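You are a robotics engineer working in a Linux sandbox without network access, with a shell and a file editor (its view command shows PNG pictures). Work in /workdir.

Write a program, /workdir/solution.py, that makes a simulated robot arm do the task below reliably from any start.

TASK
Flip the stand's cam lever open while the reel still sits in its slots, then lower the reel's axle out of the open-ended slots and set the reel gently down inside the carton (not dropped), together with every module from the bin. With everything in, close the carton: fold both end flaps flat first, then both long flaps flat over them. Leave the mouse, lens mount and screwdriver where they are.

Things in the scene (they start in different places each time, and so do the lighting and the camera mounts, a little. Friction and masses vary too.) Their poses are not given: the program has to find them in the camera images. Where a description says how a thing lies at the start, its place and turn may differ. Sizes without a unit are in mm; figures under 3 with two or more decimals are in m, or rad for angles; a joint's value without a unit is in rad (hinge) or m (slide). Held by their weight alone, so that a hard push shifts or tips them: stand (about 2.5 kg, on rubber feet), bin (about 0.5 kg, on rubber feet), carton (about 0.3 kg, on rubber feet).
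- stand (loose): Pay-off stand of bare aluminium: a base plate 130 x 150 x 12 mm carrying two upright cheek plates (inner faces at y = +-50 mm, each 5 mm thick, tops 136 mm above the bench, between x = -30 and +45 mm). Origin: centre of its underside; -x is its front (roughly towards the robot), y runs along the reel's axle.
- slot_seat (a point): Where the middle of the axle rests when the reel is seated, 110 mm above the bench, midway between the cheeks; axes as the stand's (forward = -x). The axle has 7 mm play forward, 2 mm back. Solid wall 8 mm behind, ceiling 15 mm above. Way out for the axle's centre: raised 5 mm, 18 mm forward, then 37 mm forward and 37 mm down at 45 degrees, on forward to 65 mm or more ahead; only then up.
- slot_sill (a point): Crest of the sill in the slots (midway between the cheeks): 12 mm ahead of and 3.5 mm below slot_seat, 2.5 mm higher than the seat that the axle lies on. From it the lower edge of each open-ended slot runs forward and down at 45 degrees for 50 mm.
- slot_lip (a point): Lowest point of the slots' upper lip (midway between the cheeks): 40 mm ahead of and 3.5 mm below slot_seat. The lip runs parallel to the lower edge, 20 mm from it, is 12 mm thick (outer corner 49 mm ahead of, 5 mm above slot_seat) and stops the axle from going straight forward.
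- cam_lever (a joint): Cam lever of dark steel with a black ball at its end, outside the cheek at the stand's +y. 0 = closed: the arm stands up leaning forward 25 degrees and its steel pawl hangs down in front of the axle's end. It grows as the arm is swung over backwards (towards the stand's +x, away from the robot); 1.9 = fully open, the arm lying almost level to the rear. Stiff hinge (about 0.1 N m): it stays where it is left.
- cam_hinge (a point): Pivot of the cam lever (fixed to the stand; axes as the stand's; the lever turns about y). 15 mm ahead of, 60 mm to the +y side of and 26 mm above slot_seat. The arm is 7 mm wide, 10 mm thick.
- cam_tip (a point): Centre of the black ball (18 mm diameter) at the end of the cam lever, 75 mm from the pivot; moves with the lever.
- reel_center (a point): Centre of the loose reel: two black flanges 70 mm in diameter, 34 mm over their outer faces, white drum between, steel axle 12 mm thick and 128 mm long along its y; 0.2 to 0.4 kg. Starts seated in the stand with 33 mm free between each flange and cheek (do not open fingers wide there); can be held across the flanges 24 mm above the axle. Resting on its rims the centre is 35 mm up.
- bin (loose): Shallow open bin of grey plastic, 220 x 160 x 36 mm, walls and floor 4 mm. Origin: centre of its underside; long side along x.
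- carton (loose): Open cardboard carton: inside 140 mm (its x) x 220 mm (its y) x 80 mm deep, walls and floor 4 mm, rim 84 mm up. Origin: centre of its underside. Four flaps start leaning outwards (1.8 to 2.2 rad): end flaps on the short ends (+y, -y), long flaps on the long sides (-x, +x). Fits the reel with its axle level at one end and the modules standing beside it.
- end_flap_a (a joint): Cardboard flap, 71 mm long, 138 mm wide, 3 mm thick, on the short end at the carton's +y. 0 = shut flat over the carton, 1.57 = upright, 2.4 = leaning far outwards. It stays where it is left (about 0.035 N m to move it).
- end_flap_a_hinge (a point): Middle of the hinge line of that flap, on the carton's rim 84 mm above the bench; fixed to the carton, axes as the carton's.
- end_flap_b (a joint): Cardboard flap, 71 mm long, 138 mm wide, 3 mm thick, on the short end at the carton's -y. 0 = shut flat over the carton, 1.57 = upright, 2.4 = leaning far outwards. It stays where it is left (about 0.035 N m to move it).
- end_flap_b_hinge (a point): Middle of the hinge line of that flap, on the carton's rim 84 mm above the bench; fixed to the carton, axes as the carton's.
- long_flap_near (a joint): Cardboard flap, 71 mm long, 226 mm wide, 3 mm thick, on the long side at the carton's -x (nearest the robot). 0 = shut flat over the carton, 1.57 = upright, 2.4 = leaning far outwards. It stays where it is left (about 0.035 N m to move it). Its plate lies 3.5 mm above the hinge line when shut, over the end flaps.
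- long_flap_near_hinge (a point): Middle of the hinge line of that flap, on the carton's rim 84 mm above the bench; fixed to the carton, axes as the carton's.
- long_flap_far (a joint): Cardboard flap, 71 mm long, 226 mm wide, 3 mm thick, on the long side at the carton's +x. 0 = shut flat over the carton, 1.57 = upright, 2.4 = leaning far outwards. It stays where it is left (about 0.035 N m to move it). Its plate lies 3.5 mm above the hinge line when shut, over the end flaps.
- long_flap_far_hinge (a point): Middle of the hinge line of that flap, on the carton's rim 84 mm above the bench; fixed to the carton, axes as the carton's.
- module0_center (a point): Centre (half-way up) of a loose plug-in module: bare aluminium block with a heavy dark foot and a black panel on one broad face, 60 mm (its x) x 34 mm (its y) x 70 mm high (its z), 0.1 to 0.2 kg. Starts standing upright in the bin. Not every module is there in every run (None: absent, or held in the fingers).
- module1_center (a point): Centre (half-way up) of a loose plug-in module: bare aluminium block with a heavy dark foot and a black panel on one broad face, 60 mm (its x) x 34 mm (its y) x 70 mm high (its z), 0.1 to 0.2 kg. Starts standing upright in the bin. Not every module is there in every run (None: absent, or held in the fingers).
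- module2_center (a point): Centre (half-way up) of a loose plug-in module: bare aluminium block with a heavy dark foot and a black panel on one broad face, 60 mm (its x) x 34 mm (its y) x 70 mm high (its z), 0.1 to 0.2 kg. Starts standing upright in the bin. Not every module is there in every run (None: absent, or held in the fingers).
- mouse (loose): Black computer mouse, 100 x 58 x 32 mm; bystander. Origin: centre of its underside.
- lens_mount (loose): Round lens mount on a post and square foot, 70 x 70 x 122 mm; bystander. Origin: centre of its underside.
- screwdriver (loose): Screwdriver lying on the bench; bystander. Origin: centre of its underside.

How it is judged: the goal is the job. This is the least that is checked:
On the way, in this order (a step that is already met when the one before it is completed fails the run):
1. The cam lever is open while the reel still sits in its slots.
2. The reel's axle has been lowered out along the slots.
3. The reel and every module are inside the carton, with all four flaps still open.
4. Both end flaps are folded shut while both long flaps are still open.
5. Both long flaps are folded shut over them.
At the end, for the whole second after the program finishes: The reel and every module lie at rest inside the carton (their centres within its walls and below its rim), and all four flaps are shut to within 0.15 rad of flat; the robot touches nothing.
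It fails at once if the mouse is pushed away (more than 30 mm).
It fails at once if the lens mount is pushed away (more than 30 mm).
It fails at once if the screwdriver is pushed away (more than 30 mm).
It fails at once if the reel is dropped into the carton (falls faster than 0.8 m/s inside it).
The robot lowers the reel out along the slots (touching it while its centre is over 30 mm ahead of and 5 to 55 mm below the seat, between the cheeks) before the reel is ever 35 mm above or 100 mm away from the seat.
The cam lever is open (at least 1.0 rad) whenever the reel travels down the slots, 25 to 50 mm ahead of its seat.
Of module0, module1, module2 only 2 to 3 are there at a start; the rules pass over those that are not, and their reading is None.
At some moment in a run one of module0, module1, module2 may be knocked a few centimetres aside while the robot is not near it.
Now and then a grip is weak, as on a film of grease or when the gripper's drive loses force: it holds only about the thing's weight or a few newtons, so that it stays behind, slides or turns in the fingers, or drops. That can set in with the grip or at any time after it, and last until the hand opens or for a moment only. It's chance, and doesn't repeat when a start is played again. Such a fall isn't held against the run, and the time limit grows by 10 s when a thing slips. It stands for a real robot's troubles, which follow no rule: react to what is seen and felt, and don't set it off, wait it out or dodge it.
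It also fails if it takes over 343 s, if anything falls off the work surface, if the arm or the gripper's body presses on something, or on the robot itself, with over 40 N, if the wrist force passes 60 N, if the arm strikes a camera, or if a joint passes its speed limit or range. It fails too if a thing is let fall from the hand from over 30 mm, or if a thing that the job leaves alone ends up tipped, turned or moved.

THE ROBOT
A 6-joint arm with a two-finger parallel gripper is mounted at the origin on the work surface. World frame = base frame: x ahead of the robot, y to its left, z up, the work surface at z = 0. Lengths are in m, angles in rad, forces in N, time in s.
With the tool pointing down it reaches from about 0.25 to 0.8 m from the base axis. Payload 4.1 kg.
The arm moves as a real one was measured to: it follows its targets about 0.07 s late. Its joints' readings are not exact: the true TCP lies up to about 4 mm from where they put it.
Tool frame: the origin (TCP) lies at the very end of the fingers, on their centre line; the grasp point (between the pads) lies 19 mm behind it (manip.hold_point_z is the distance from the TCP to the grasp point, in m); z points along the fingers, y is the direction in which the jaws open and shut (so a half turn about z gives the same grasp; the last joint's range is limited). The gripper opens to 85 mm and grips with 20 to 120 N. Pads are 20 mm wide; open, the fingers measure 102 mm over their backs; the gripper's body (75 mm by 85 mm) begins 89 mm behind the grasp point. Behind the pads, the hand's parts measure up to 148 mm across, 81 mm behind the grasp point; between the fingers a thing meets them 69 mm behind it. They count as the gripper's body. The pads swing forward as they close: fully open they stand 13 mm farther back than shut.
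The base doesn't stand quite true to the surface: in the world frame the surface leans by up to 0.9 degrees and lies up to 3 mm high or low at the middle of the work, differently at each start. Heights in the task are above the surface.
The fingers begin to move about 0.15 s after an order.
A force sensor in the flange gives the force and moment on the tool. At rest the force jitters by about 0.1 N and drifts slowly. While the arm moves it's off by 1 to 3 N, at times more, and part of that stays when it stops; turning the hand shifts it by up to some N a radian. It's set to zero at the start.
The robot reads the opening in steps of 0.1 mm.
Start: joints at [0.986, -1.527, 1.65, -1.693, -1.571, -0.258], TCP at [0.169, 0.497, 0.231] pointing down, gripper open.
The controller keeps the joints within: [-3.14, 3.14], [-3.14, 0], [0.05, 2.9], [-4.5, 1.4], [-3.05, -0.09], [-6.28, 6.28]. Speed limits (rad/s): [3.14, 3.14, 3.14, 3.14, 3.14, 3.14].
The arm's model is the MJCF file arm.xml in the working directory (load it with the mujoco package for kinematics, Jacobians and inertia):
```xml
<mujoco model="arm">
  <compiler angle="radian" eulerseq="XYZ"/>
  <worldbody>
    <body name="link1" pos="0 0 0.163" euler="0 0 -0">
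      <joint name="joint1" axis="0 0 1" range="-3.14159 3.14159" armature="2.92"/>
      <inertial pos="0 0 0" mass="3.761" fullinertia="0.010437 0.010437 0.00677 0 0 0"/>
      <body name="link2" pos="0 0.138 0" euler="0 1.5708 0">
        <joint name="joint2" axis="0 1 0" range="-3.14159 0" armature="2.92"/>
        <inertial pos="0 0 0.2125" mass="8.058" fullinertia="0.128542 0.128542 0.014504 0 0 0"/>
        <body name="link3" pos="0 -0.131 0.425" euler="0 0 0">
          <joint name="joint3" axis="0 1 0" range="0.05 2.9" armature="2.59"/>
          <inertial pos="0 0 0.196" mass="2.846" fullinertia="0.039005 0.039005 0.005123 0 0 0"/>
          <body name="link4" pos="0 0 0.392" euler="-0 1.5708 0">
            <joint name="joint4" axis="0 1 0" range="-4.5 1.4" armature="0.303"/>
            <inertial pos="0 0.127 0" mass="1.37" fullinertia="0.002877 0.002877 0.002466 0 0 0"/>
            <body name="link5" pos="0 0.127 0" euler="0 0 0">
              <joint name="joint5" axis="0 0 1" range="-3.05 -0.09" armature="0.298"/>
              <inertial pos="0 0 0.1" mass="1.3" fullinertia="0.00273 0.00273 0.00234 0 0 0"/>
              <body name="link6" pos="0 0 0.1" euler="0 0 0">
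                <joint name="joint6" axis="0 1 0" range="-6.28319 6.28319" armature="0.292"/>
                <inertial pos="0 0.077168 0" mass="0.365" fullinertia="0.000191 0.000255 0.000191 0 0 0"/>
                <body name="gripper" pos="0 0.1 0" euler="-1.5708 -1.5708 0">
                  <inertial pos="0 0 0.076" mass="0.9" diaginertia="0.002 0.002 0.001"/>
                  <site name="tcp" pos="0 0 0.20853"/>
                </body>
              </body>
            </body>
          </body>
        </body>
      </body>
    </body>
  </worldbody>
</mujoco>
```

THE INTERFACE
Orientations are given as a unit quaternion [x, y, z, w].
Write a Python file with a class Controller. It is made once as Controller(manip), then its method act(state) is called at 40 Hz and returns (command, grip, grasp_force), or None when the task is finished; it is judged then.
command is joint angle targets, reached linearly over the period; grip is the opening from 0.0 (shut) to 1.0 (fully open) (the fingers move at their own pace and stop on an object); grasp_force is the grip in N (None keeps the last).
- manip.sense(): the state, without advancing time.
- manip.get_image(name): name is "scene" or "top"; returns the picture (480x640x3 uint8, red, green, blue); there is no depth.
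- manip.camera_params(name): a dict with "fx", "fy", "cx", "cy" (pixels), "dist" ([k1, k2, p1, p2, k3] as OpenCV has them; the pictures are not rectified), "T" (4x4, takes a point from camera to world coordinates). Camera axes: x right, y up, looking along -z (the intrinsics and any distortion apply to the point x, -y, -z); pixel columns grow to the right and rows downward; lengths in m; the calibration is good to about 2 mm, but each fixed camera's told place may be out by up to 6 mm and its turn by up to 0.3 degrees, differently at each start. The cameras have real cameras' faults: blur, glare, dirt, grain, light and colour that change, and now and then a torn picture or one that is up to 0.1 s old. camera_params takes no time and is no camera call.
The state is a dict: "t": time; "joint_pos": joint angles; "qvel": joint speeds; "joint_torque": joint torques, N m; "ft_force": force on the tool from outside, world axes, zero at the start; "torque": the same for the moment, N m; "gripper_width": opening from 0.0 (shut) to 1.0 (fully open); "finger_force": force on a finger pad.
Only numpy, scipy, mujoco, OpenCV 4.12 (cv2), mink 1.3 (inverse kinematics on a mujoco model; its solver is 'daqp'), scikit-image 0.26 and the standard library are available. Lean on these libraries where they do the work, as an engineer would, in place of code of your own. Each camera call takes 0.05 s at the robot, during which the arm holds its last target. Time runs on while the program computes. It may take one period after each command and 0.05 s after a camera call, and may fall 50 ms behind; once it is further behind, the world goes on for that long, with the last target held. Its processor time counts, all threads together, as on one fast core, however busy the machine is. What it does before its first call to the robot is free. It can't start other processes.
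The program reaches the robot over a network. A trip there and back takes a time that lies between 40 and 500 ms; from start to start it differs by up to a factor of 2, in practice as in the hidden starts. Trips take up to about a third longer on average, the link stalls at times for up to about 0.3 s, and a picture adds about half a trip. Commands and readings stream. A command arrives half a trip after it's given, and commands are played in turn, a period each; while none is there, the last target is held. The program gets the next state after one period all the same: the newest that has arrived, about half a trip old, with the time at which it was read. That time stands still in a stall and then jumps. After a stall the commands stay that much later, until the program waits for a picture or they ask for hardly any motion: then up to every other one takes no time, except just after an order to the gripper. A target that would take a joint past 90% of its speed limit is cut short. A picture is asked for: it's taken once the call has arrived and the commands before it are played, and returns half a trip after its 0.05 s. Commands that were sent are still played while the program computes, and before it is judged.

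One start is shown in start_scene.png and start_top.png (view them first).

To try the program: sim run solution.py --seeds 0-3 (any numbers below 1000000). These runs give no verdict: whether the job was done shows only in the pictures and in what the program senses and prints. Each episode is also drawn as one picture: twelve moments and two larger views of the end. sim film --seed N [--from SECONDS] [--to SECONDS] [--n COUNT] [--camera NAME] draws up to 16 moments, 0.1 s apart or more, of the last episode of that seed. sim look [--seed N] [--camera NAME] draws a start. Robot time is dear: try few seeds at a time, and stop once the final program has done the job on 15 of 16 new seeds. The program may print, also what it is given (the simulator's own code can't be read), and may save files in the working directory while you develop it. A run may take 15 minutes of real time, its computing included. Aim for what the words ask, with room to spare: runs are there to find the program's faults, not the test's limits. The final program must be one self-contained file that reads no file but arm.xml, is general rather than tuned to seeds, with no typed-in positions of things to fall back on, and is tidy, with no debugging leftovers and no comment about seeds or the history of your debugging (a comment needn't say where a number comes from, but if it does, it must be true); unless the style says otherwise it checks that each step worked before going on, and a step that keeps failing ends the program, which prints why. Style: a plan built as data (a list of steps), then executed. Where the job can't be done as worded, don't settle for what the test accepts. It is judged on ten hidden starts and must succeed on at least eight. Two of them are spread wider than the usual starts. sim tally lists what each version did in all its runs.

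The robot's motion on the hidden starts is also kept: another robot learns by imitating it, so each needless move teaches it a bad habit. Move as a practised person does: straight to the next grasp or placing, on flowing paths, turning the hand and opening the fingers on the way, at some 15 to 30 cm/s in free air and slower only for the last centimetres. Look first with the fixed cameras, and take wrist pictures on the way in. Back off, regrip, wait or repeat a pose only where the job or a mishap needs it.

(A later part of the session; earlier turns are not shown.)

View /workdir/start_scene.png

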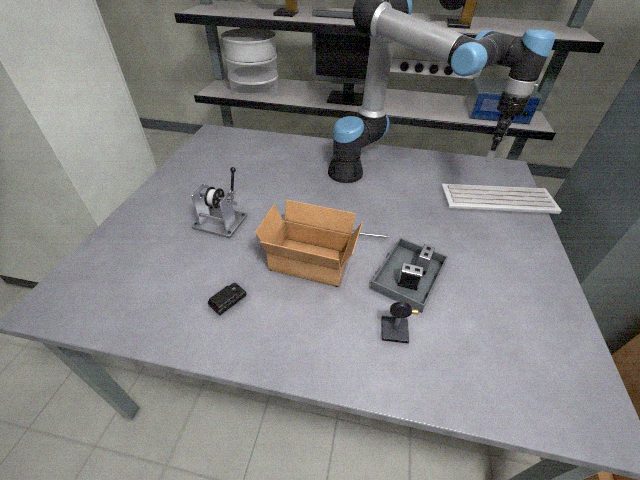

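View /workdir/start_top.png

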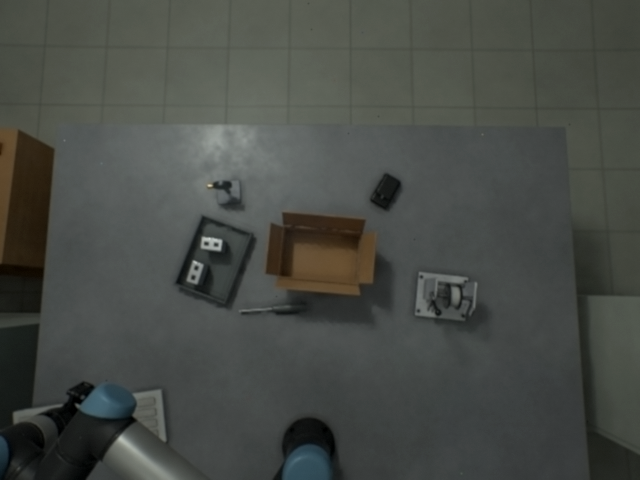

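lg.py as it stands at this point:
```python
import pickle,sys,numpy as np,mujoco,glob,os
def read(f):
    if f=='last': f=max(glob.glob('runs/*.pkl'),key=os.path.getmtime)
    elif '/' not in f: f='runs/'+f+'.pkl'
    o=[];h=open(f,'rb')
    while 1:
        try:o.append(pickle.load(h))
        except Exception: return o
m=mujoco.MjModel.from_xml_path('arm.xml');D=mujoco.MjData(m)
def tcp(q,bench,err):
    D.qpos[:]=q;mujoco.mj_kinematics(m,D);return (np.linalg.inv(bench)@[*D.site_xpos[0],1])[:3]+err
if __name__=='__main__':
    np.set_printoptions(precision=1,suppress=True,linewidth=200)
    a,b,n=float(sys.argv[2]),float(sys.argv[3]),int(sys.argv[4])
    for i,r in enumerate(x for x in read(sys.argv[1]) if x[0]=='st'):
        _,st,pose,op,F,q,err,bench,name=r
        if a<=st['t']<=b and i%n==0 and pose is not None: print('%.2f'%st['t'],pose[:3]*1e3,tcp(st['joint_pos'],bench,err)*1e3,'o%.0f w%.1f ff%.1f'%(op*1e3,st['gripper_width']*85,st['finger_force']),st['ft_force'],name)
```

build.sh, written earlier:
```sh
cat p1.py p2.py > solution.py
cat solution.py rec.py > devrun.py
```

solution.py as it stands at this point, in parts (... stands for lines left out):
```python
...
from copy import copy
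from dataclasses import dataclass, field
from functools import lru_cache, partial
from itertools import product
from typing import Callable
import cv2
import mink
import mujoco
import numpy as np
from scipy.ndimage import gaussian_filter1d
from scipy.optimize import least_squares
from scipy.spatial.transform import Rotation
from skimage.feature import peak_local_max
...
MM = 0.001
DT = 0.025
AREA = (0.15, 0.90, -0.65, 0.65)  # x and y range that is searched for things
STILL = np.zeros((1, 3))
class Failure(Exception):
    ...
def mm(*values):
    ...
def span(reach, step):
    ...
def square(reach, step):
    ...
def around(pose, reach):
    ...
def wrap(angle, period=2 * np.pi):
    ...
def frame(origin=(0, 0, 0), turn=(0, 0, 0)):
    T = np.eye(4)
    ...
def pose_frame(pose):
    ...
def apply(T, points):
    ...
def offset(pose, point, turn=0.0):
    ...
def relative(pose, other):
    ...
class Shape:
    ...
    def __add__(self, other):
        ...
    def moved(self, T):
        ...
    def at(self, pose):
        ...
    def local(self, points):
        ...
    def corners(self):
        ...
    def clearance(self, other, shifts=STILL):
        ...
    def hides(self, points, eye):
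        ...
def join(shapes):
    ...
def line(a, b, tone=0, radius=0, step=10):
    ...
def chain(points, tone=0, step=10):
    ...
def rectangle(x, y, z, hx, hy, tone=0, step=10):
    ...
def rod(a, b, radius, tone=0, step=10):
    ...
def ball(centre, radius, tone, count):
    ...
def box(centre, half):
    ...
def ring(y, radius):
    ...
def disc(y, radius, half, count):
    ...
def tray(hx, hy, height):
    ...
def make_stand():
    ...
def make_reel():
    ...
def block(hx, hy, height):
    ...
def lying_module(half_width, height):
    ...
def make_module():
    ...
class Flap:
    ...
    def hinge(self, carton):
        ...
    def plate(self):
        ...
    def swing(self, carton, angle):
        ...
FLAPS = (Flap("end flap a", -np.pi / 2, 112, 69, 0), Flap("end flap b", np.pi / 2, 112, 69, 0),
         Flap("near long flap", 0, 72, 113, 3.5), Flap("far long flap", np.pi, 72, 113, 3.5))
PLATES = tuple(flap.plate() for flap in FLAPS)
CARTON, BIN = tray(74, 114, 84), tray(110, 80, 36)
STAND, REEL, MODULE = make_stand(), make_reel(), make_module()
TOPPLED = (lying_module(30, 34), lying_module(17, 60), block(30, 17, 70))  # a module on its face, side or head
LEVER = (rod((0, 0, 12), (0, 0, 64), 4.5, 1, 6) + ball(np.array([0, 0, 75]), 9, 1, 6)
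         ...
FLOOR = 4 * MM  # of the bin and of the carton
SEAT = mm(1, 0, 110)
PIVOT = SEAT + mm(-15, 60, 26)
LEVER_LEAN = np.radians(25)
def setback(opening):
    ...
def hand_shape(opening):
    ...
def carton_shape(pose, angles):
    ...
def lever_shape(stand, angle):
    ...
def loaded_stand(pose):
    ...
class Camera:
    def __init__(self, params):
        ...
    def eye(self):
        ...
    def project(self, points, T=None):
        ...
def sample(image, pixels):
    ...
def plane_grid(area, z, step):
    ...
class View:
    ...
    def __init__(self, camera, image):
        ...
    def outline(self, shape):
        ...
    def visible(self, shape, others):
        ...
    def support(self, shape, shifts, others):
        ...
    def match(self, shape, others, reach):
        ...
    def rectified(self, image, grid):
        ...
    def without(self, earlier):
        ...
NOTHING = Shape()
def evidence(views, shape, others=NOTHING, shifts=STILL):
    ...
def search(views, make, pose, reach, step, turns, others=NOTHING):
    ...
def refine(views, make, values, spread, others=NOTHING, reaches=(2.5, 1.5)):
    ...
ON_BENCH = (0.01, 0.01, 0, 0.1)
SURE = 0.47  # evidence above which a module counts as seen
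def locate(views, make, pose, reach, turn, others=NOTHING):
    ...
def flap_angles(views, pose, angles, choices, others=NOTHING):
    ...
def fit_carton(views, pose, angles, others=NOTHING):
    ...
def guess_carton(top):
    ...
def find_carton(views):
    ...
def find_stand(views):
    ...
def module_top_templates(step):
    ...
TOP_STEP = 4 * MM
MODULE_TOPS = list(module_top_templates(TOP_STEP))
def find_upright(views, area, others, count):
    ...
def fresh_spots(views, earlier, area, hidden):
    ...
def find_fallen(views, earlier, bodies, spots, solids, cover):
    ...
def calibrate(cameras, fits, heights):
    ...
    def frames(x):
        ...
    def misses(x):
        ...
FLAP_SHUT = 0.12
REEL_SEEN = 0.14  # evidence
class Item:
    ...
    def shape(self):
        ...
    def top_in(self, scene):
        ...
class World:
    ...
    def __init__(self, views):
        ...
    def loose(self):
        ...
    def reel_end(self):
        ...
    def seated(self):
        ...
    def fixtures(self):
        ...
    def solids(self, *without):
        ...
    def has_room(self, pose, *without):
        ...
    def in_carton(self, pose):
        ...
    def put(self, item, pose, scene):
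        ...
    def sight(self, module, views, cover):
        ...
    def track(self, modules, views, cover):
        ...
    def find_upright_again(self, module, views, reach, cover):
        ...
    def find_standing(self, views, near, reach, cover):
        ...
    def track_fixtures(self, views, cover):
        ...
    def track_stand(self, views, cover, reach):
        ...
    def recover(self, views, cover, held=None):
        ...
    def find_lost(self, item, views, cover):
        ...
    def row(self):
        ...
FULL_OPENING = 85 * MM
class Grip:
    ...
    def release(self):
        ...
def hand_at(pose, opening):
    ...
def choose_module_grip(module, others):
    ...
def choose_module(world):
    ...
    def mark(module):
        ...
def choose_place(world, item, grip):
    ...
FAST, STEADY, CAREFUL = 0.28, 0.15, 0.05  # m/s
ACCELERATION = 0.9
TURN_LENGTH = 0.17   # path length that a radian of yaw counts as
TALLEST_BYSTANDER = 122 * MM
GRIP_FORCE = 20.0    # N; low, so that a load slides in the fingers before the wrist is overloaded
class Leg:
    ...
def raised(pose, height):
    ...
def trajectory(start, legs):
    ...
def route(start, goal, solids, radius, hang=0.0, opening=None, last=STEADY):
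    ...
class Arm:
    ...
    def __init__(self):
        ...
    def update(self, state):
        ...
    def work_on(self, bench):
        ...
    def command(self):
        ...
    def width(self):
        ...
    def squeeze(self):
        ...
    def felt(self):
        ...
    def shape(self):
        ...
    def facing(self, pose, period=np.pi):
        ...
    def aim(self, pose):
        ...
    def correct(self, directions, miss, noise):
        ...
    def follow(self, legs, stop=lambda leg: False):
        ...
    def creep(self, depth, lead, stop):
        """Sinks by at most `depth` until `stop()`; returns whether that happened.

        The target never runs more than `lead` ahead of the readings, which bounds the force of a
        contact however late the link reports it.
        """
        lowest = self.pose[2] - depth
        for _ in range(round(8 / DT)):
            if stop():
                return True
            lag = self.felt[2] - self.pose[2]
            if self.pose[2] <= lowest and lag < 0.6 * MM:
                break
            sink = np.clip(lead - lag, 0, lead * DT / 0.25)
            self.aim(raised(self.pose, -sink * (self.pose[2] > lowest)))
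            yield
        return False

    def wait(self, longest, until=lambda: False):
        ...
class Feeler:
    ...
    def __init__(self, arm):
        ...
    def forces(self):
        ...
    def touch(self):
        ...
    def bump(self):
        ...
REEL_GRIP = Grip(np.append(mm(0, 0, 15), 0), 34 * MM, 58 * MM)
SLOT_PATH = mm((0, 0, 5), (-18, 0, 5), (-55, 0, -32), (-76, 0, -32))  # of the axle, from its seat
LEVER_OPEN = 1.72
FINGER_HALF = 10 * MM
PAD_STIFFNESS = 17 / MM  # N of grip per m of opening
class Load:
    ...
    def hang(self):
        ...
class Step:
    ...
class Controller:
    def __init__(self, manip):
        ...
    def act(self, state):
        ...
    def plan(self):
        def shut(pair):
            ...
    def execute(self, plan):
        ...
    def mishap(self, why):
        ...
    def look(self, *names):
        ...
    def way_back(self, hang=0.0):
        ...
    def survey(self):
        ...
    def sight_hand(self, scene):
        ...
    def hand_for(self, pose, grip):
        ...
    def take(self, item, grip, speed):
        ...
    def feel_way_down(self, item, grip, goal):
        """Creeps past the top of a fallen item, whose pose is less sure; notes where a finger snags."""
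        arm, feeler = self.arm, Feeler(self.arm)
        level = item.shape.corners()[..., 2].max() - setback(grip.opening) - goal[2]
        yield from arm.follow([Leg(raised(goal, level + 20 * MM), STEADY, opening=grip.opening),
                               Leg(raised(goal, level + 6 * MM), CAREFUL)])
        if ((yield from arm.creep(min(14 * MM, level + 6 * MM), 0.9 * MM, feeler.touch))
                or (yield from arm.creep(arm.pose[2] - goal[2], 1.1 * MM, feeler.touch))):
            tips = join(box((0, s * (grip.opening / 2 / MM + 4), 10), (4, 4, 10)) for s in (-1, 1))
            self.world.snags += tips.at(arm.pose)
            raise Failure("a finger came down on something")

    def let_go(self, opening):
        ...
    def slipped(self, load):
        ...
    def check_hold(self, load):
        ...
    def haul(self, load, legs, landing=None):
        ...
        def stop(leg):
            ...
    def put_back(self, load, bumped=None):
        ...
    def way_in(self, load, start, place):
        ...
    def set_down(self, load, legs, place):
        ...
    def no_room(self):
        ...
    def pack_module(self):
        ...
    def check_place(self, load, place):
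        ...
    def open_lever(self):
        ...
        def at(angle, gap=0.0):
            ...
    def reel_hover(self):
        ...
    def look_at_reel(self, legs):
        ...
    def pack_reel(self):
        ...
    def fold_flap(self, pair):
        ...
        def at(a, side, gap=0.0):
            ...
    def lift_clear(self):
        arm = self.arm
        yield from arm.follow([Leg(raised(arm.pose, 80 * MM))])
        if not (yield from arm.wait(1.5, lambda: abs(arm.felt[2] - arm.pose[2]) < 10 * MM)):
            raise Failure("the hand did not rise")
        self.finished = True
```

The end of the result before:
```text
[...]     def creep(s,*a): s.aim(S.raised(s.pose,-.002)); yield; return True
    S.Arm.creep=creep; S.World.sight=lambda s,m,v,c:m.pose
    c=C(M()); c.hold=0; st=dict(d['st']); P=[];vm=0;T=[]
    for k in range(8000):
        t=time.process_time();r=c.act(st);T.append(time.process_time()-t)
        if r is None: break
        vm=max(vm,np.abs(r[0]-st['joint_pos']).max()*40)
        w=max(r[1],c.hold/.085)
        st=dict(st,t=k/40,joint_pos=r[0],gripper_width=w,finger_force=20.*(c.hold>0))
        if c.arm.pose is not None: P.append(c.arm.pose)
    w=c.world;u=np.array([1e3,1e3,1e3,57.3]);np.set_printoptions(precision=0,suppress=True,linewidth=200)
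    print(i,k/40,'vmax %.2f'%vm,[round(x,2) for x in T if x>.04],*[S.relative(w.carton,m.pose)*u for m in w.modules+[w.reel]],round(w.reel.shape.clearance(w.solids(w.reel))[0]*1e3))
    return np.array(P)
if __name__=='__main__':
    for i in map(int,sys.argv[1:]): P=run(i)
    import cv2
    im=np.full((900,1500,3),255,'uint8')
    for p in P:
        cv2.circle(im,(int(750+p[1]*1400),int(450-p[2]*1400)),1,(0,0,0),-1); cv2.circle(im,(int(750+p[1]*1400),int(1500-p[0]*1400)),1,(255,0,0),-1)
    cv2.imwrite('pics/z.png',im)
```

```bash
cd /workdir && export OMP_NUM_THREADS=1 OPENBLAS_NUM_THREADS=1 && python - <<'E'
s=open('p2.py').read()
def rep(a,b):
    global s
    assert s.count(a)==1,(s.count(a),a); s=s.replace(a,b)
rep('''        if ((yield from arm.creep(min(14 * MM, level + 6 * MM), 0.9 * MM, feeler.touch))
                or (yield from arm.creep(arm.pose[2] - goal[2], 1.1 * MM, feeler.touch))):
''','''        if (yield from arm.creep(level + 6 * MM, 0.9 * MM, Feeler(arm).touch)):
''')
rep('''        arm, feeler = self.arm, Feeler(self.arm)
        level''','''        arm = self.arm
        level''')
rep('range(round(8 / DT))','range(round((2 + 0.8 * depth / lead) / DT))')
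open('p2.py','w').write(s)
E
sh build.sh; python fake.py 0 5 10 13 23; tail -1 dA.py dB.py dC.py dD.py 2>/dev/null || for f in dA dB dC dD; do tail -n1 $f.py; done
for f in dA dB dC dD; do l=$(tail -n1 $f.py); cat devrun.py drop.py > $f.py; echo "$l" >> $f.py; done
(sim run dA.py --seeds 15; sim run dD.py --seeds 13; sim run dC.py --seeds 10) 2>&1 | grep -v " miss "
```

```text
Done: the carton is packed and shut.
0 45.25 vmax 1.15 [1.44, 0.52, 0.07, 0.23, 0.04, 0.08, 0.09] [44. 44.  4. 90.] [ 0. 44.  4. 90.] [-44.  44.   4.  90.] [  0. -48.  39.  46.] 11
Done: the carton is packed and shut.
5 43.875 vmax 1.16 [1.29, 0.23, 0.05, 0.06, 0.04, 0.07, 0.08] [44. 52.  4. 90.] [-0. 44.  4. 90.] [-44.  44.   4.  90.] [ -0. -48.  39. -49.] 11
Done: the carton is packed and shut.
10 37.4 vmax 1.34 [1.26, 0.26, 0.1, 0.08] [  0. -44.   4.  90.] [-44. -44.   4.  90.] [  0.  48.  39. -60.] 11
Done: the carton is packed and shut.
13 45.375 vmax 1.02 [1.28, 0.26, 0.05, 0.08, 0.04, 0.07, 0.08] [-0. 44.  4. 90.] [44. 52.  4. 90.] [-44.  44.   4.  90.] [ -0. -48.  39. -51.] 11
Done: the carton is packed and shut.
23 41.475 vmax 1.34 [1.26, 0.7, 0.06, 0.06, 0.04, 0.07, 0.08] [ 44. -44.   4.  90.] [  0. -44.   4.  90.] [-44. -48.   4.  90.] [  0.  48.  39. -56.] 11
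WHAT=False; WHEN=lambda s,l: far(s,l)>.03
WHAT=False; WHEN=lambda s,l: abs(relative(s.world.carton,s.arm.pose)[1])<.085
WHAT=True; WHEN=lambda s,l: far(s,l)>.035
WHAT=True; WHEN=lambda s,l: far(s,l)>.13
seed 15: stopped at 42.42 s: the force at the wrist passed 60 N (42.42 s, 3.34 s of it while the program computed)
  peaks (forces smoothed over 0.04 s; joint_speed as a share of its limit): {'wrist_N': 63.04, 'joint_speed': 0.52}
  printed:
    runs/2000432093
      DROP 20.1 [ 433. -395.  189.  180.]
    20.5 s, pack the modules: it slipped out of the fingers
    39.0 s, pack the modules: a finger came down on something
seed 15 drawn, picture: /workdir/pics/film_60_15.png
1 run
seed 13: ran (27.75 s, 10.43 s of it while the program computed)
  peaks (forces smoothed over 0.04 s; joint_speed as a share of its limit): {'wrist_N': 5.24, 'joint_speed': 0.3}
  printed:
    runs/2090861618
      DROP 12.9 [ 442. -294.  229. -295.]
    13.5 s, pack the reel: it slipped out of the fingers
    15.0 s, find the things: the reel is nowhere to be seen
    19.4 s, find the things: the reel is nowhere to be seen
    22.6 s, find the things: the reel is nowhere to be seen
    Stopped: could not find the things: the reel is nowhere to be seen.
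seed 13 drawn, picture: /workdir/pics/film_61_13.png
1 run
seed 10: ran (24.71 s, 8.5 s of it while the program computed)
  peaks (forces smoothed over 0.04 s; joint_speed as a share of its limit): {'wrist_N': 5.04, 'joint_speed': 0.21}
  printed:
    runs/2176256909
      DROP 9.4 [ 504.  305.  112. -169.]
    9.8 s, pack the reel: it slipped out of the fingers
    17.1 s, pack the reel: the reel is no longer where it was
    19.3 s, pack the reel: it is out of reach
    19.3 s, pack the reel: it is out of reach
    19.3 s, pack the reel: it is out of reach
    Stopped: could not pack the reel: it is out of reach.
seed 10 drawn, picture: /workdir/pics/film_62_10.png
1 run
```

View /workdir/pics/film_60_15.png

View /workdir/pics/film_61_13.png

View /workdir/pics/film_62_10.png

```bash
cd /workdir && python lg.py 2000432093 27 43 12
```

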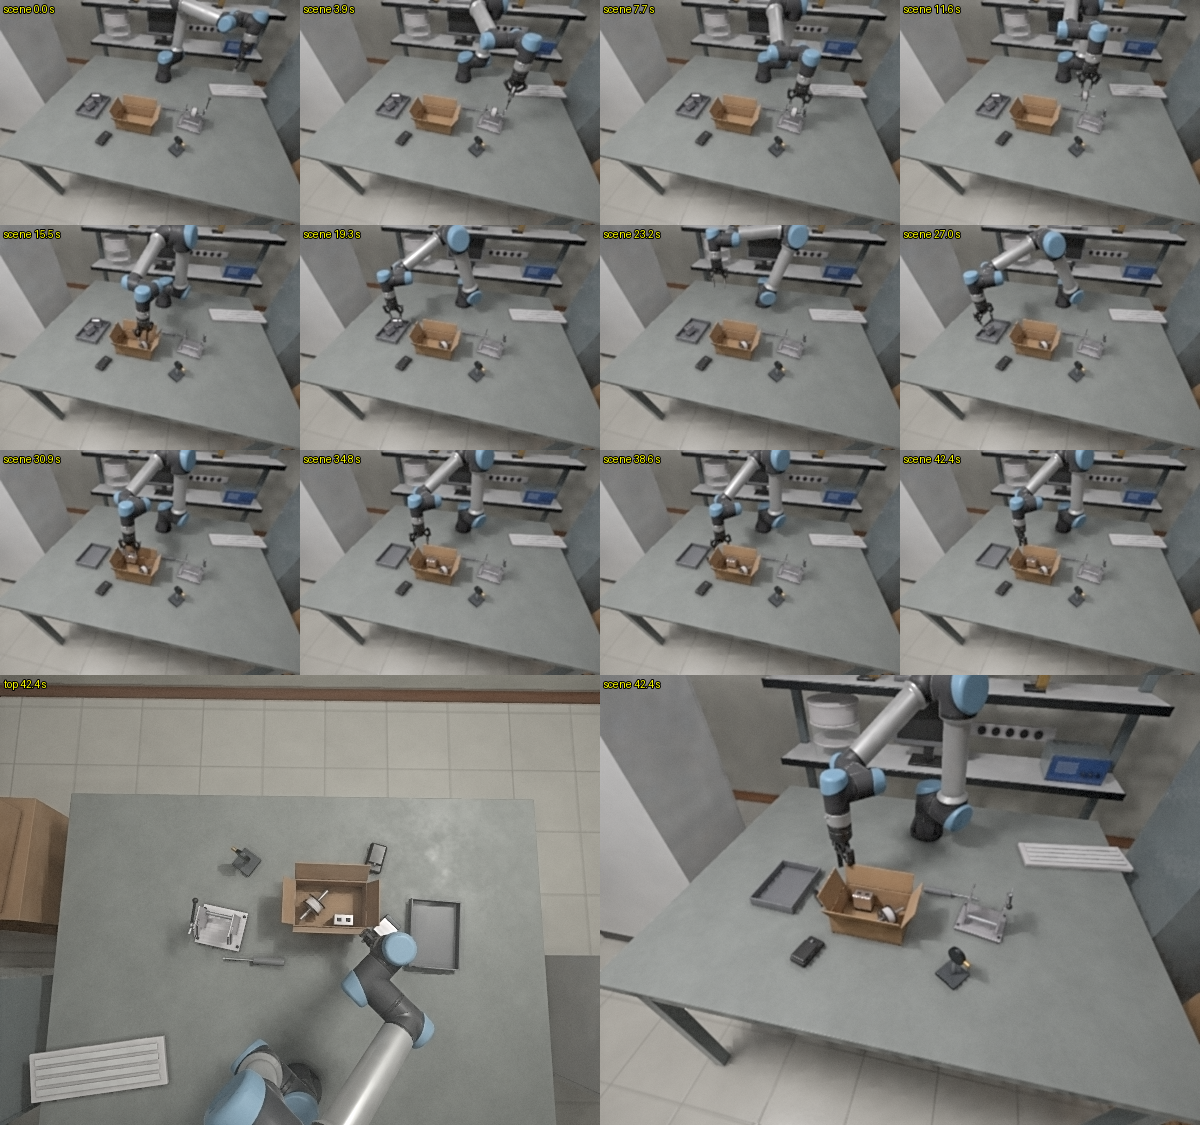

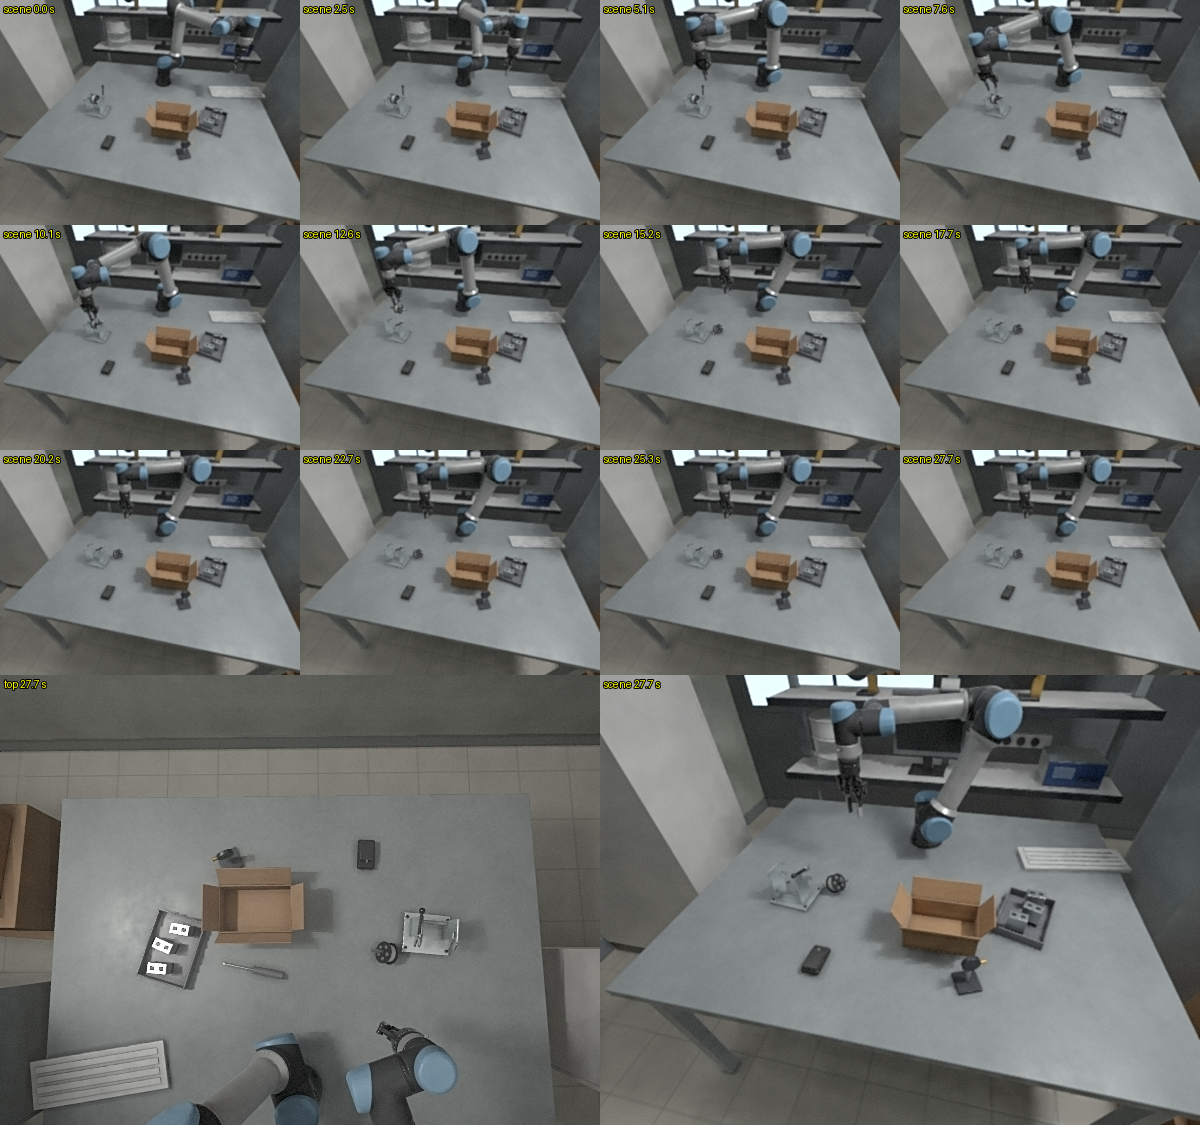

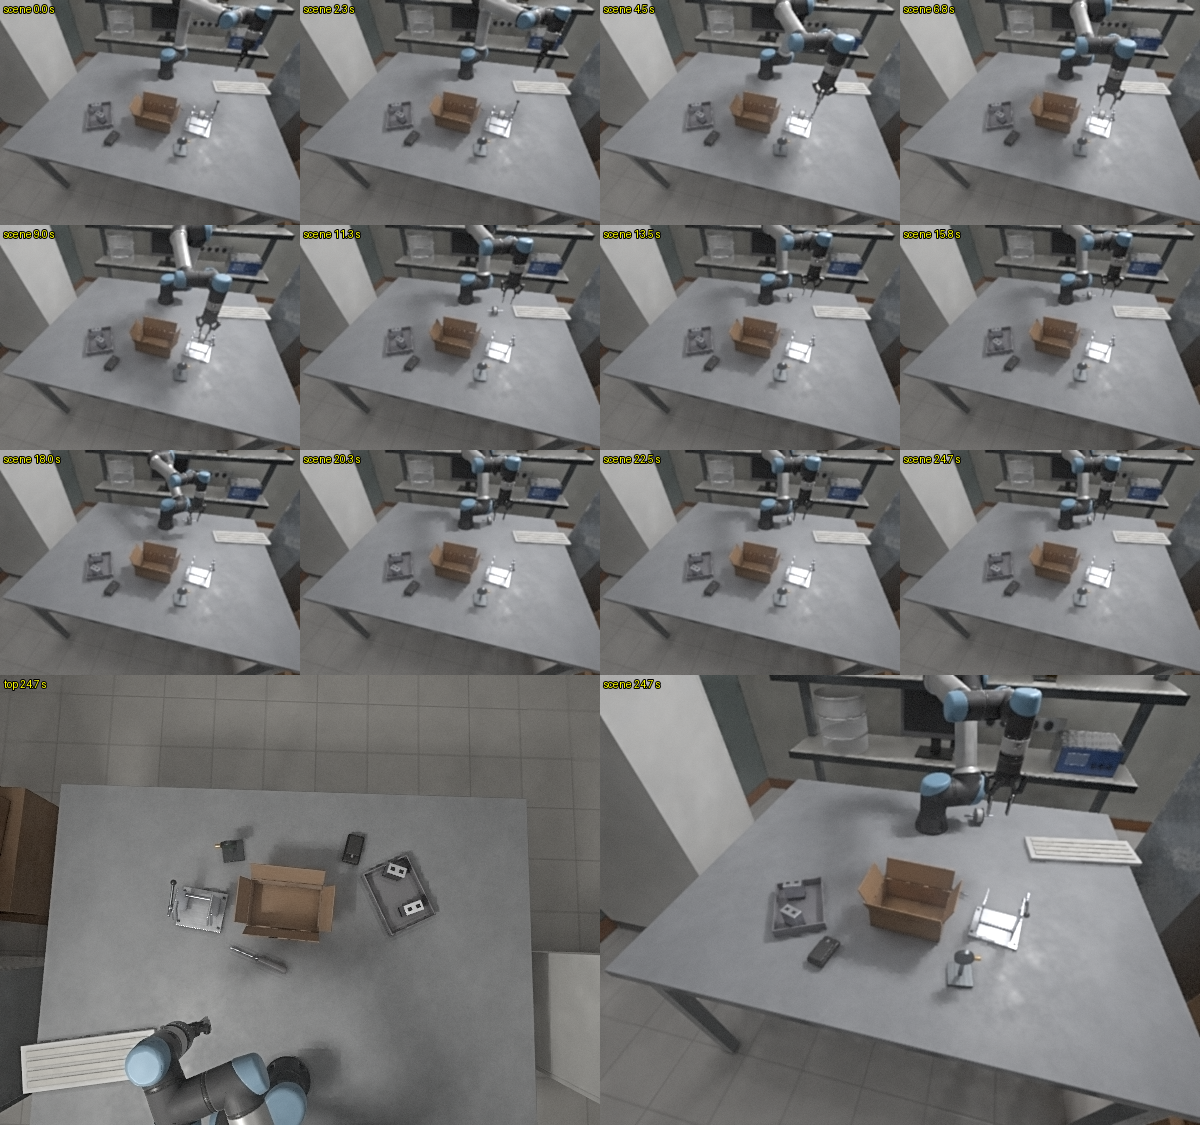

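```text
27.26 [ 511.  -439.1   44. ] [ 511.  -439.    49.9] o0 w85.0 ff0.0 [-0.1  0.7  0.6] pack_module/take/wait
27.56 [ 511.  -439.1   44. ] [ 511.  -439.1   44. ] o0 w80.4 ff0.0 [-0.1  0.5  0.7] pack_module/take/wait
27.85 [ 511.  -439.1   44.2] [ 511.2 -439.3   44.4] o0 w58.5 ff23.3 [0.  0.4 3.3] pack_module/set_down/haul/haul/follow
28.15 [ 511.  -439.1   84.8] [ 510.8 -438.9   45.2] o0 w58.5 ff22.8 [-0.7  0.4 -3. ] pack_module/set_down/haul/haul/follow
28.46 [ 511.2 -434.5  165.4] [ 510.8 -438.9   97.2] o0 w58.5 ff22.8 [ 1.5 -1.6 -3. ] pack_module/set_down/haul/haul/follow
28.75 [ 513.5 -381.4  195.7] [ 511.4 -430.8  172.5] o0 w58.5 ff22.8 [-0.4 -1.2  0.8] pack_module/set_down/haul/haul/follow
29.06 [ 516.5 -314.8  209.2] [ 514.  -370.8  197.7] o0 w58.5 ff22.8 [-1.1 -0.7 -1.2] pack_module/set_down/haul/haul/follow
29.35 [ 519.4 -247.5  213.8] [ 516.9 -306.   210.7] o0 w58.5 ff22.8 [-0.4 -1.1 -1.9] pack_module/set_down/haul/haul/follow
29.65 [ 522.4 -180.   213.7] [ 519.8 -238.6  213.6] o0 w58.5 ff22.8 [ 0.7 -1.8 -2. ] pack_module/set_down/haul/haul/follow
29.95 [ 524.3 -138.   190. ] [ 522.8 -171.3  213.3] o0 w58.5 ff22.8 [-0.6 -1.5 -1. ] pack_module/set_down/haul/haul/follow
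30.26 [ 524.4 -135.1  145.5] [ 524.4 -136.4  183.2] o0 w58.5 ff22.8 [ 0.2 -1.8 -0.6] pack_module/set_down/haul/haul/follow
30.55 [ 524.4 -135.1  100.5] [ 524.3 -135.1  139.5] o0 w58.5 ff22.8 [ 0.9 -2.6 -1.8] pack_module/set_down/haul/haul/follow
30.85 [ 524.4 -135.1   65.7] [ 524.3 -135.1   94.5] o59 w58.5 ff22.8 [ 0.6 -1.9 -1.2] pack_module/set_down/haul/haul/follow
31.14 [ 524.4 -135.1   50.7] [ 524.2 -135.    63.9] o59 w59.1 ff13.4 [ 1.1 -1.2 -1.1] pack_module/set_down/haul/haul/follow
31.45 [ 524.4 -135.1   47.7] [ 524.2 -135.1   49.2] o59 w59.3 ff8.9 [ 0.8 -2.1 -1.9] pack_module/set_down/creep
31.75 [ 524.4 -135.1   45. ] [ 524.3 -135.1   47.2] o59 w59.3 ff8.9 [ 1.2 -1.9 -1.2] pack_module/set_down/creep
32.05 [ 524.4 -135.1   43.1] [ 524.6 -135.2   45. ] o72 w59.3 ff9.0 [-1.  -2.4  8.5] pack_module/set_down/let_go/wait
32.35 [ 524.4 -135.1   46. ] [ 525.  -135.5   44.1] o72 w61.8 ff0.0 [ 1.4 -1.9  0.3] pack_module/follow
32.66 [ 524.4 -135.1  104.5] [ 524.1 -135.    50.3] o72 w72.0 ff0.0 [ 0.3 -2.1 -0.9] pack_module/follow
32.96 [ 514.  -145.7  168.6] [ 524.4 -135.2  117.6] o85 w72.0 ff0.0 [ 1.4 -2.3  0.1] pack_module/follow
33.26 [ 473.7 -186.5  173.8] [ 508.8 -151.2  171.8] o85 w75.5 ff0.0 [ 2.3 -1.3  2.1] pack_module/follow
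33.55 [ 435.8 -224.8  164.8] [ 468.2 -192.   173.8] o85 w85.0 ff0.0 [ 0.7 -0.9  0.9] pack_module/follow
33.84 [ 428.6 -232.1  123.5] [ 434.2 -226.7  161.5] o85 w85.0 ff0.0 [-0.2 -1.1  0.1] pack_module/follow
34.15 [ 428.6 -232.1   79.1] [ 428.6 -232.1  117.7] o85 w85.0 ff0.0 [ 0.  -0.7  0.3] pack_module/follow
34.45 [ 428.4 -232.9   70.1] [ 428.2 -232.7   75.4] o85 w85.0 ff0.0 [ 0.  -1.  -0.5] pack_module/take/feel_way_down/follow
35.14 [ 428.5 -232.2   44.9] [ 428.5 -232.9   68.7] o85 w85.0 ff0.0 [ 0.2 -0.9  1.9] pack_module/take/feel_way_down/follow
35.44 [ 428.6 -232.1   29.8] [ 428.6 -232.2   45.3] o85 w85.0 ff0.0 [ 1.5 -0.5 -0.1] pack_module/take/feel_way_down/follow
35.76 [ 428.6 -232.1   28.7] [ 428.5 -232.    29.6] o85 w85.0 ff0.0 [ 0.7 -0.2 -0.3] pack_module/take/feel_way_down/creep
36.06 [ 428.6 -232.1   27.6] [ 428.6 -232.1   28.4] o85 w85.0 ff0.0 [ 0.5 -0.1  0.5] pack_module/take/feel_way_down/creep
36.36 [ 428.6 -232.1   26.6] [ 428.5 -232.1   27.4] o85 w85.0 ff0.0 [ 0.4 -0.8  1.3] pack_module/take/feel_way_down/creep
36.66 [ 428.6 -232.1   25.5] [ 428.6 -232.1   26.3] o85 w85.0 ff0.0 [ 0.2 -0.3  0.8] pack_module/take/feel_way_down/creep
36.96 [ 428.6 -232.1   24.4] [ 428.6 -232.1   25.2] o85 w85.0 ff0.0 [ 0.4 -0.6  0.8] pack_module/take/feel_way_down/creep
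37.26 [ 428.6 -232.1   23.3] [ 428.6 -232.1   24.1] o85 w85.0 ff0.0 [ 0.7 -0.7  0.8] pack_module/take/feel_way_down/creep
37.56 [ 428.6 -232.1   22.2] [ 428.6 -232.1   23.1] o85 w85.0 ff0.0 [ 0.9 -0.3  0.7] pack_module/take/feel_way_down/creep
37.85 [ 428.6 -232.1   21.2] [ 428.6 -232.1   22. ] o85 w85.0 ff0.0 [ 0.6 -0.9  0.9] pack_module/take/feel_way_down/creep
38.15 [ 428.6 -232.1   20.1] [ 428.6 -232.1   20.9] o85 w85.0 ff0.0 [ 1.  -1.1  0.9] pack_module/take/feel_way_down/creep
38.46 [ 428.6 -232.1   19. ] [ 428.6 -232.1   19.8] o85 w85.0 ff0.0 [ 0.6 -1.   1. ] pack_module/take/feel_way_down/creep
38.75 [ 428.6 -232.1   17.9] [ 428.6 -232.1   18.8] o85 w85.0 ff0.0 [ 0.7 -0.6  0.8] pack_module/take/feel_way_down/creep
39.04 [ 428.6 -232.1   17.8] [ 428.7 -232.2   18. ] o85 w85.0 ff2.7 [0.  0.1 6.1] pack_module/follow
39.34 [ 428.6 -232.1   64.7] [ 428.4 -231.9   20.8] o85 w85.0 ff0.0 [ 0.5 -0.2 -1.2] pack_module/follow
39.66 [ 428.5 -232.   146.7] [ 428.6 -232.1   84.7] o85 w85.0 ff0.0 [ 0.7 -1.8 -0.2] pack_module/follow
39.94 [ 427.  -230.4  173.8] [ 428.6 -232.1  157.4] o76 w85.0 ff0.0 [ 0.1 -1.   0.1] pack_module/follow
40.24 [ 424.8 -228.1  173.8] [ 426.6 -230.   173.9] o76 w76.0 ff0.0 [ 0.6 -0.6 -0.2] pack_module/follow
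40.54 [ 422.7 -225.9  173.2] [ 424.4 -227.7  173.8] o76 w76.0 ff0.0 [ 1.3 -2.6  0.4] pack_module/follow
40.86 [ 421.7 -224.8  141.2] [ 422.4 -225.6  169.1] o76 w76.0 ff0.0 [ 0.4 -3.3  2.9] pack_module/follow
41.15 [ 421.7 -224.8   96.2] [ 421.7 -224.9  131.7] o76 w76.0 ff0.0 [ 0.7 -3.6  0.3] pack_module/follow
41.45 [ 421.7 -224.8   70. ] [ 421.9 -225.    94.3] o76 w76.0 ff0.0 [ 0.6 -3.2  0.4] pack_module/follow
42.12 [ 421.6 -223.9   59.6] [ 421.6 -223.2   69.9] o76 w76.0 ff0.0 [ 0.2 -3.8  0.7] pack_module/take/feel_way_down/follow
```

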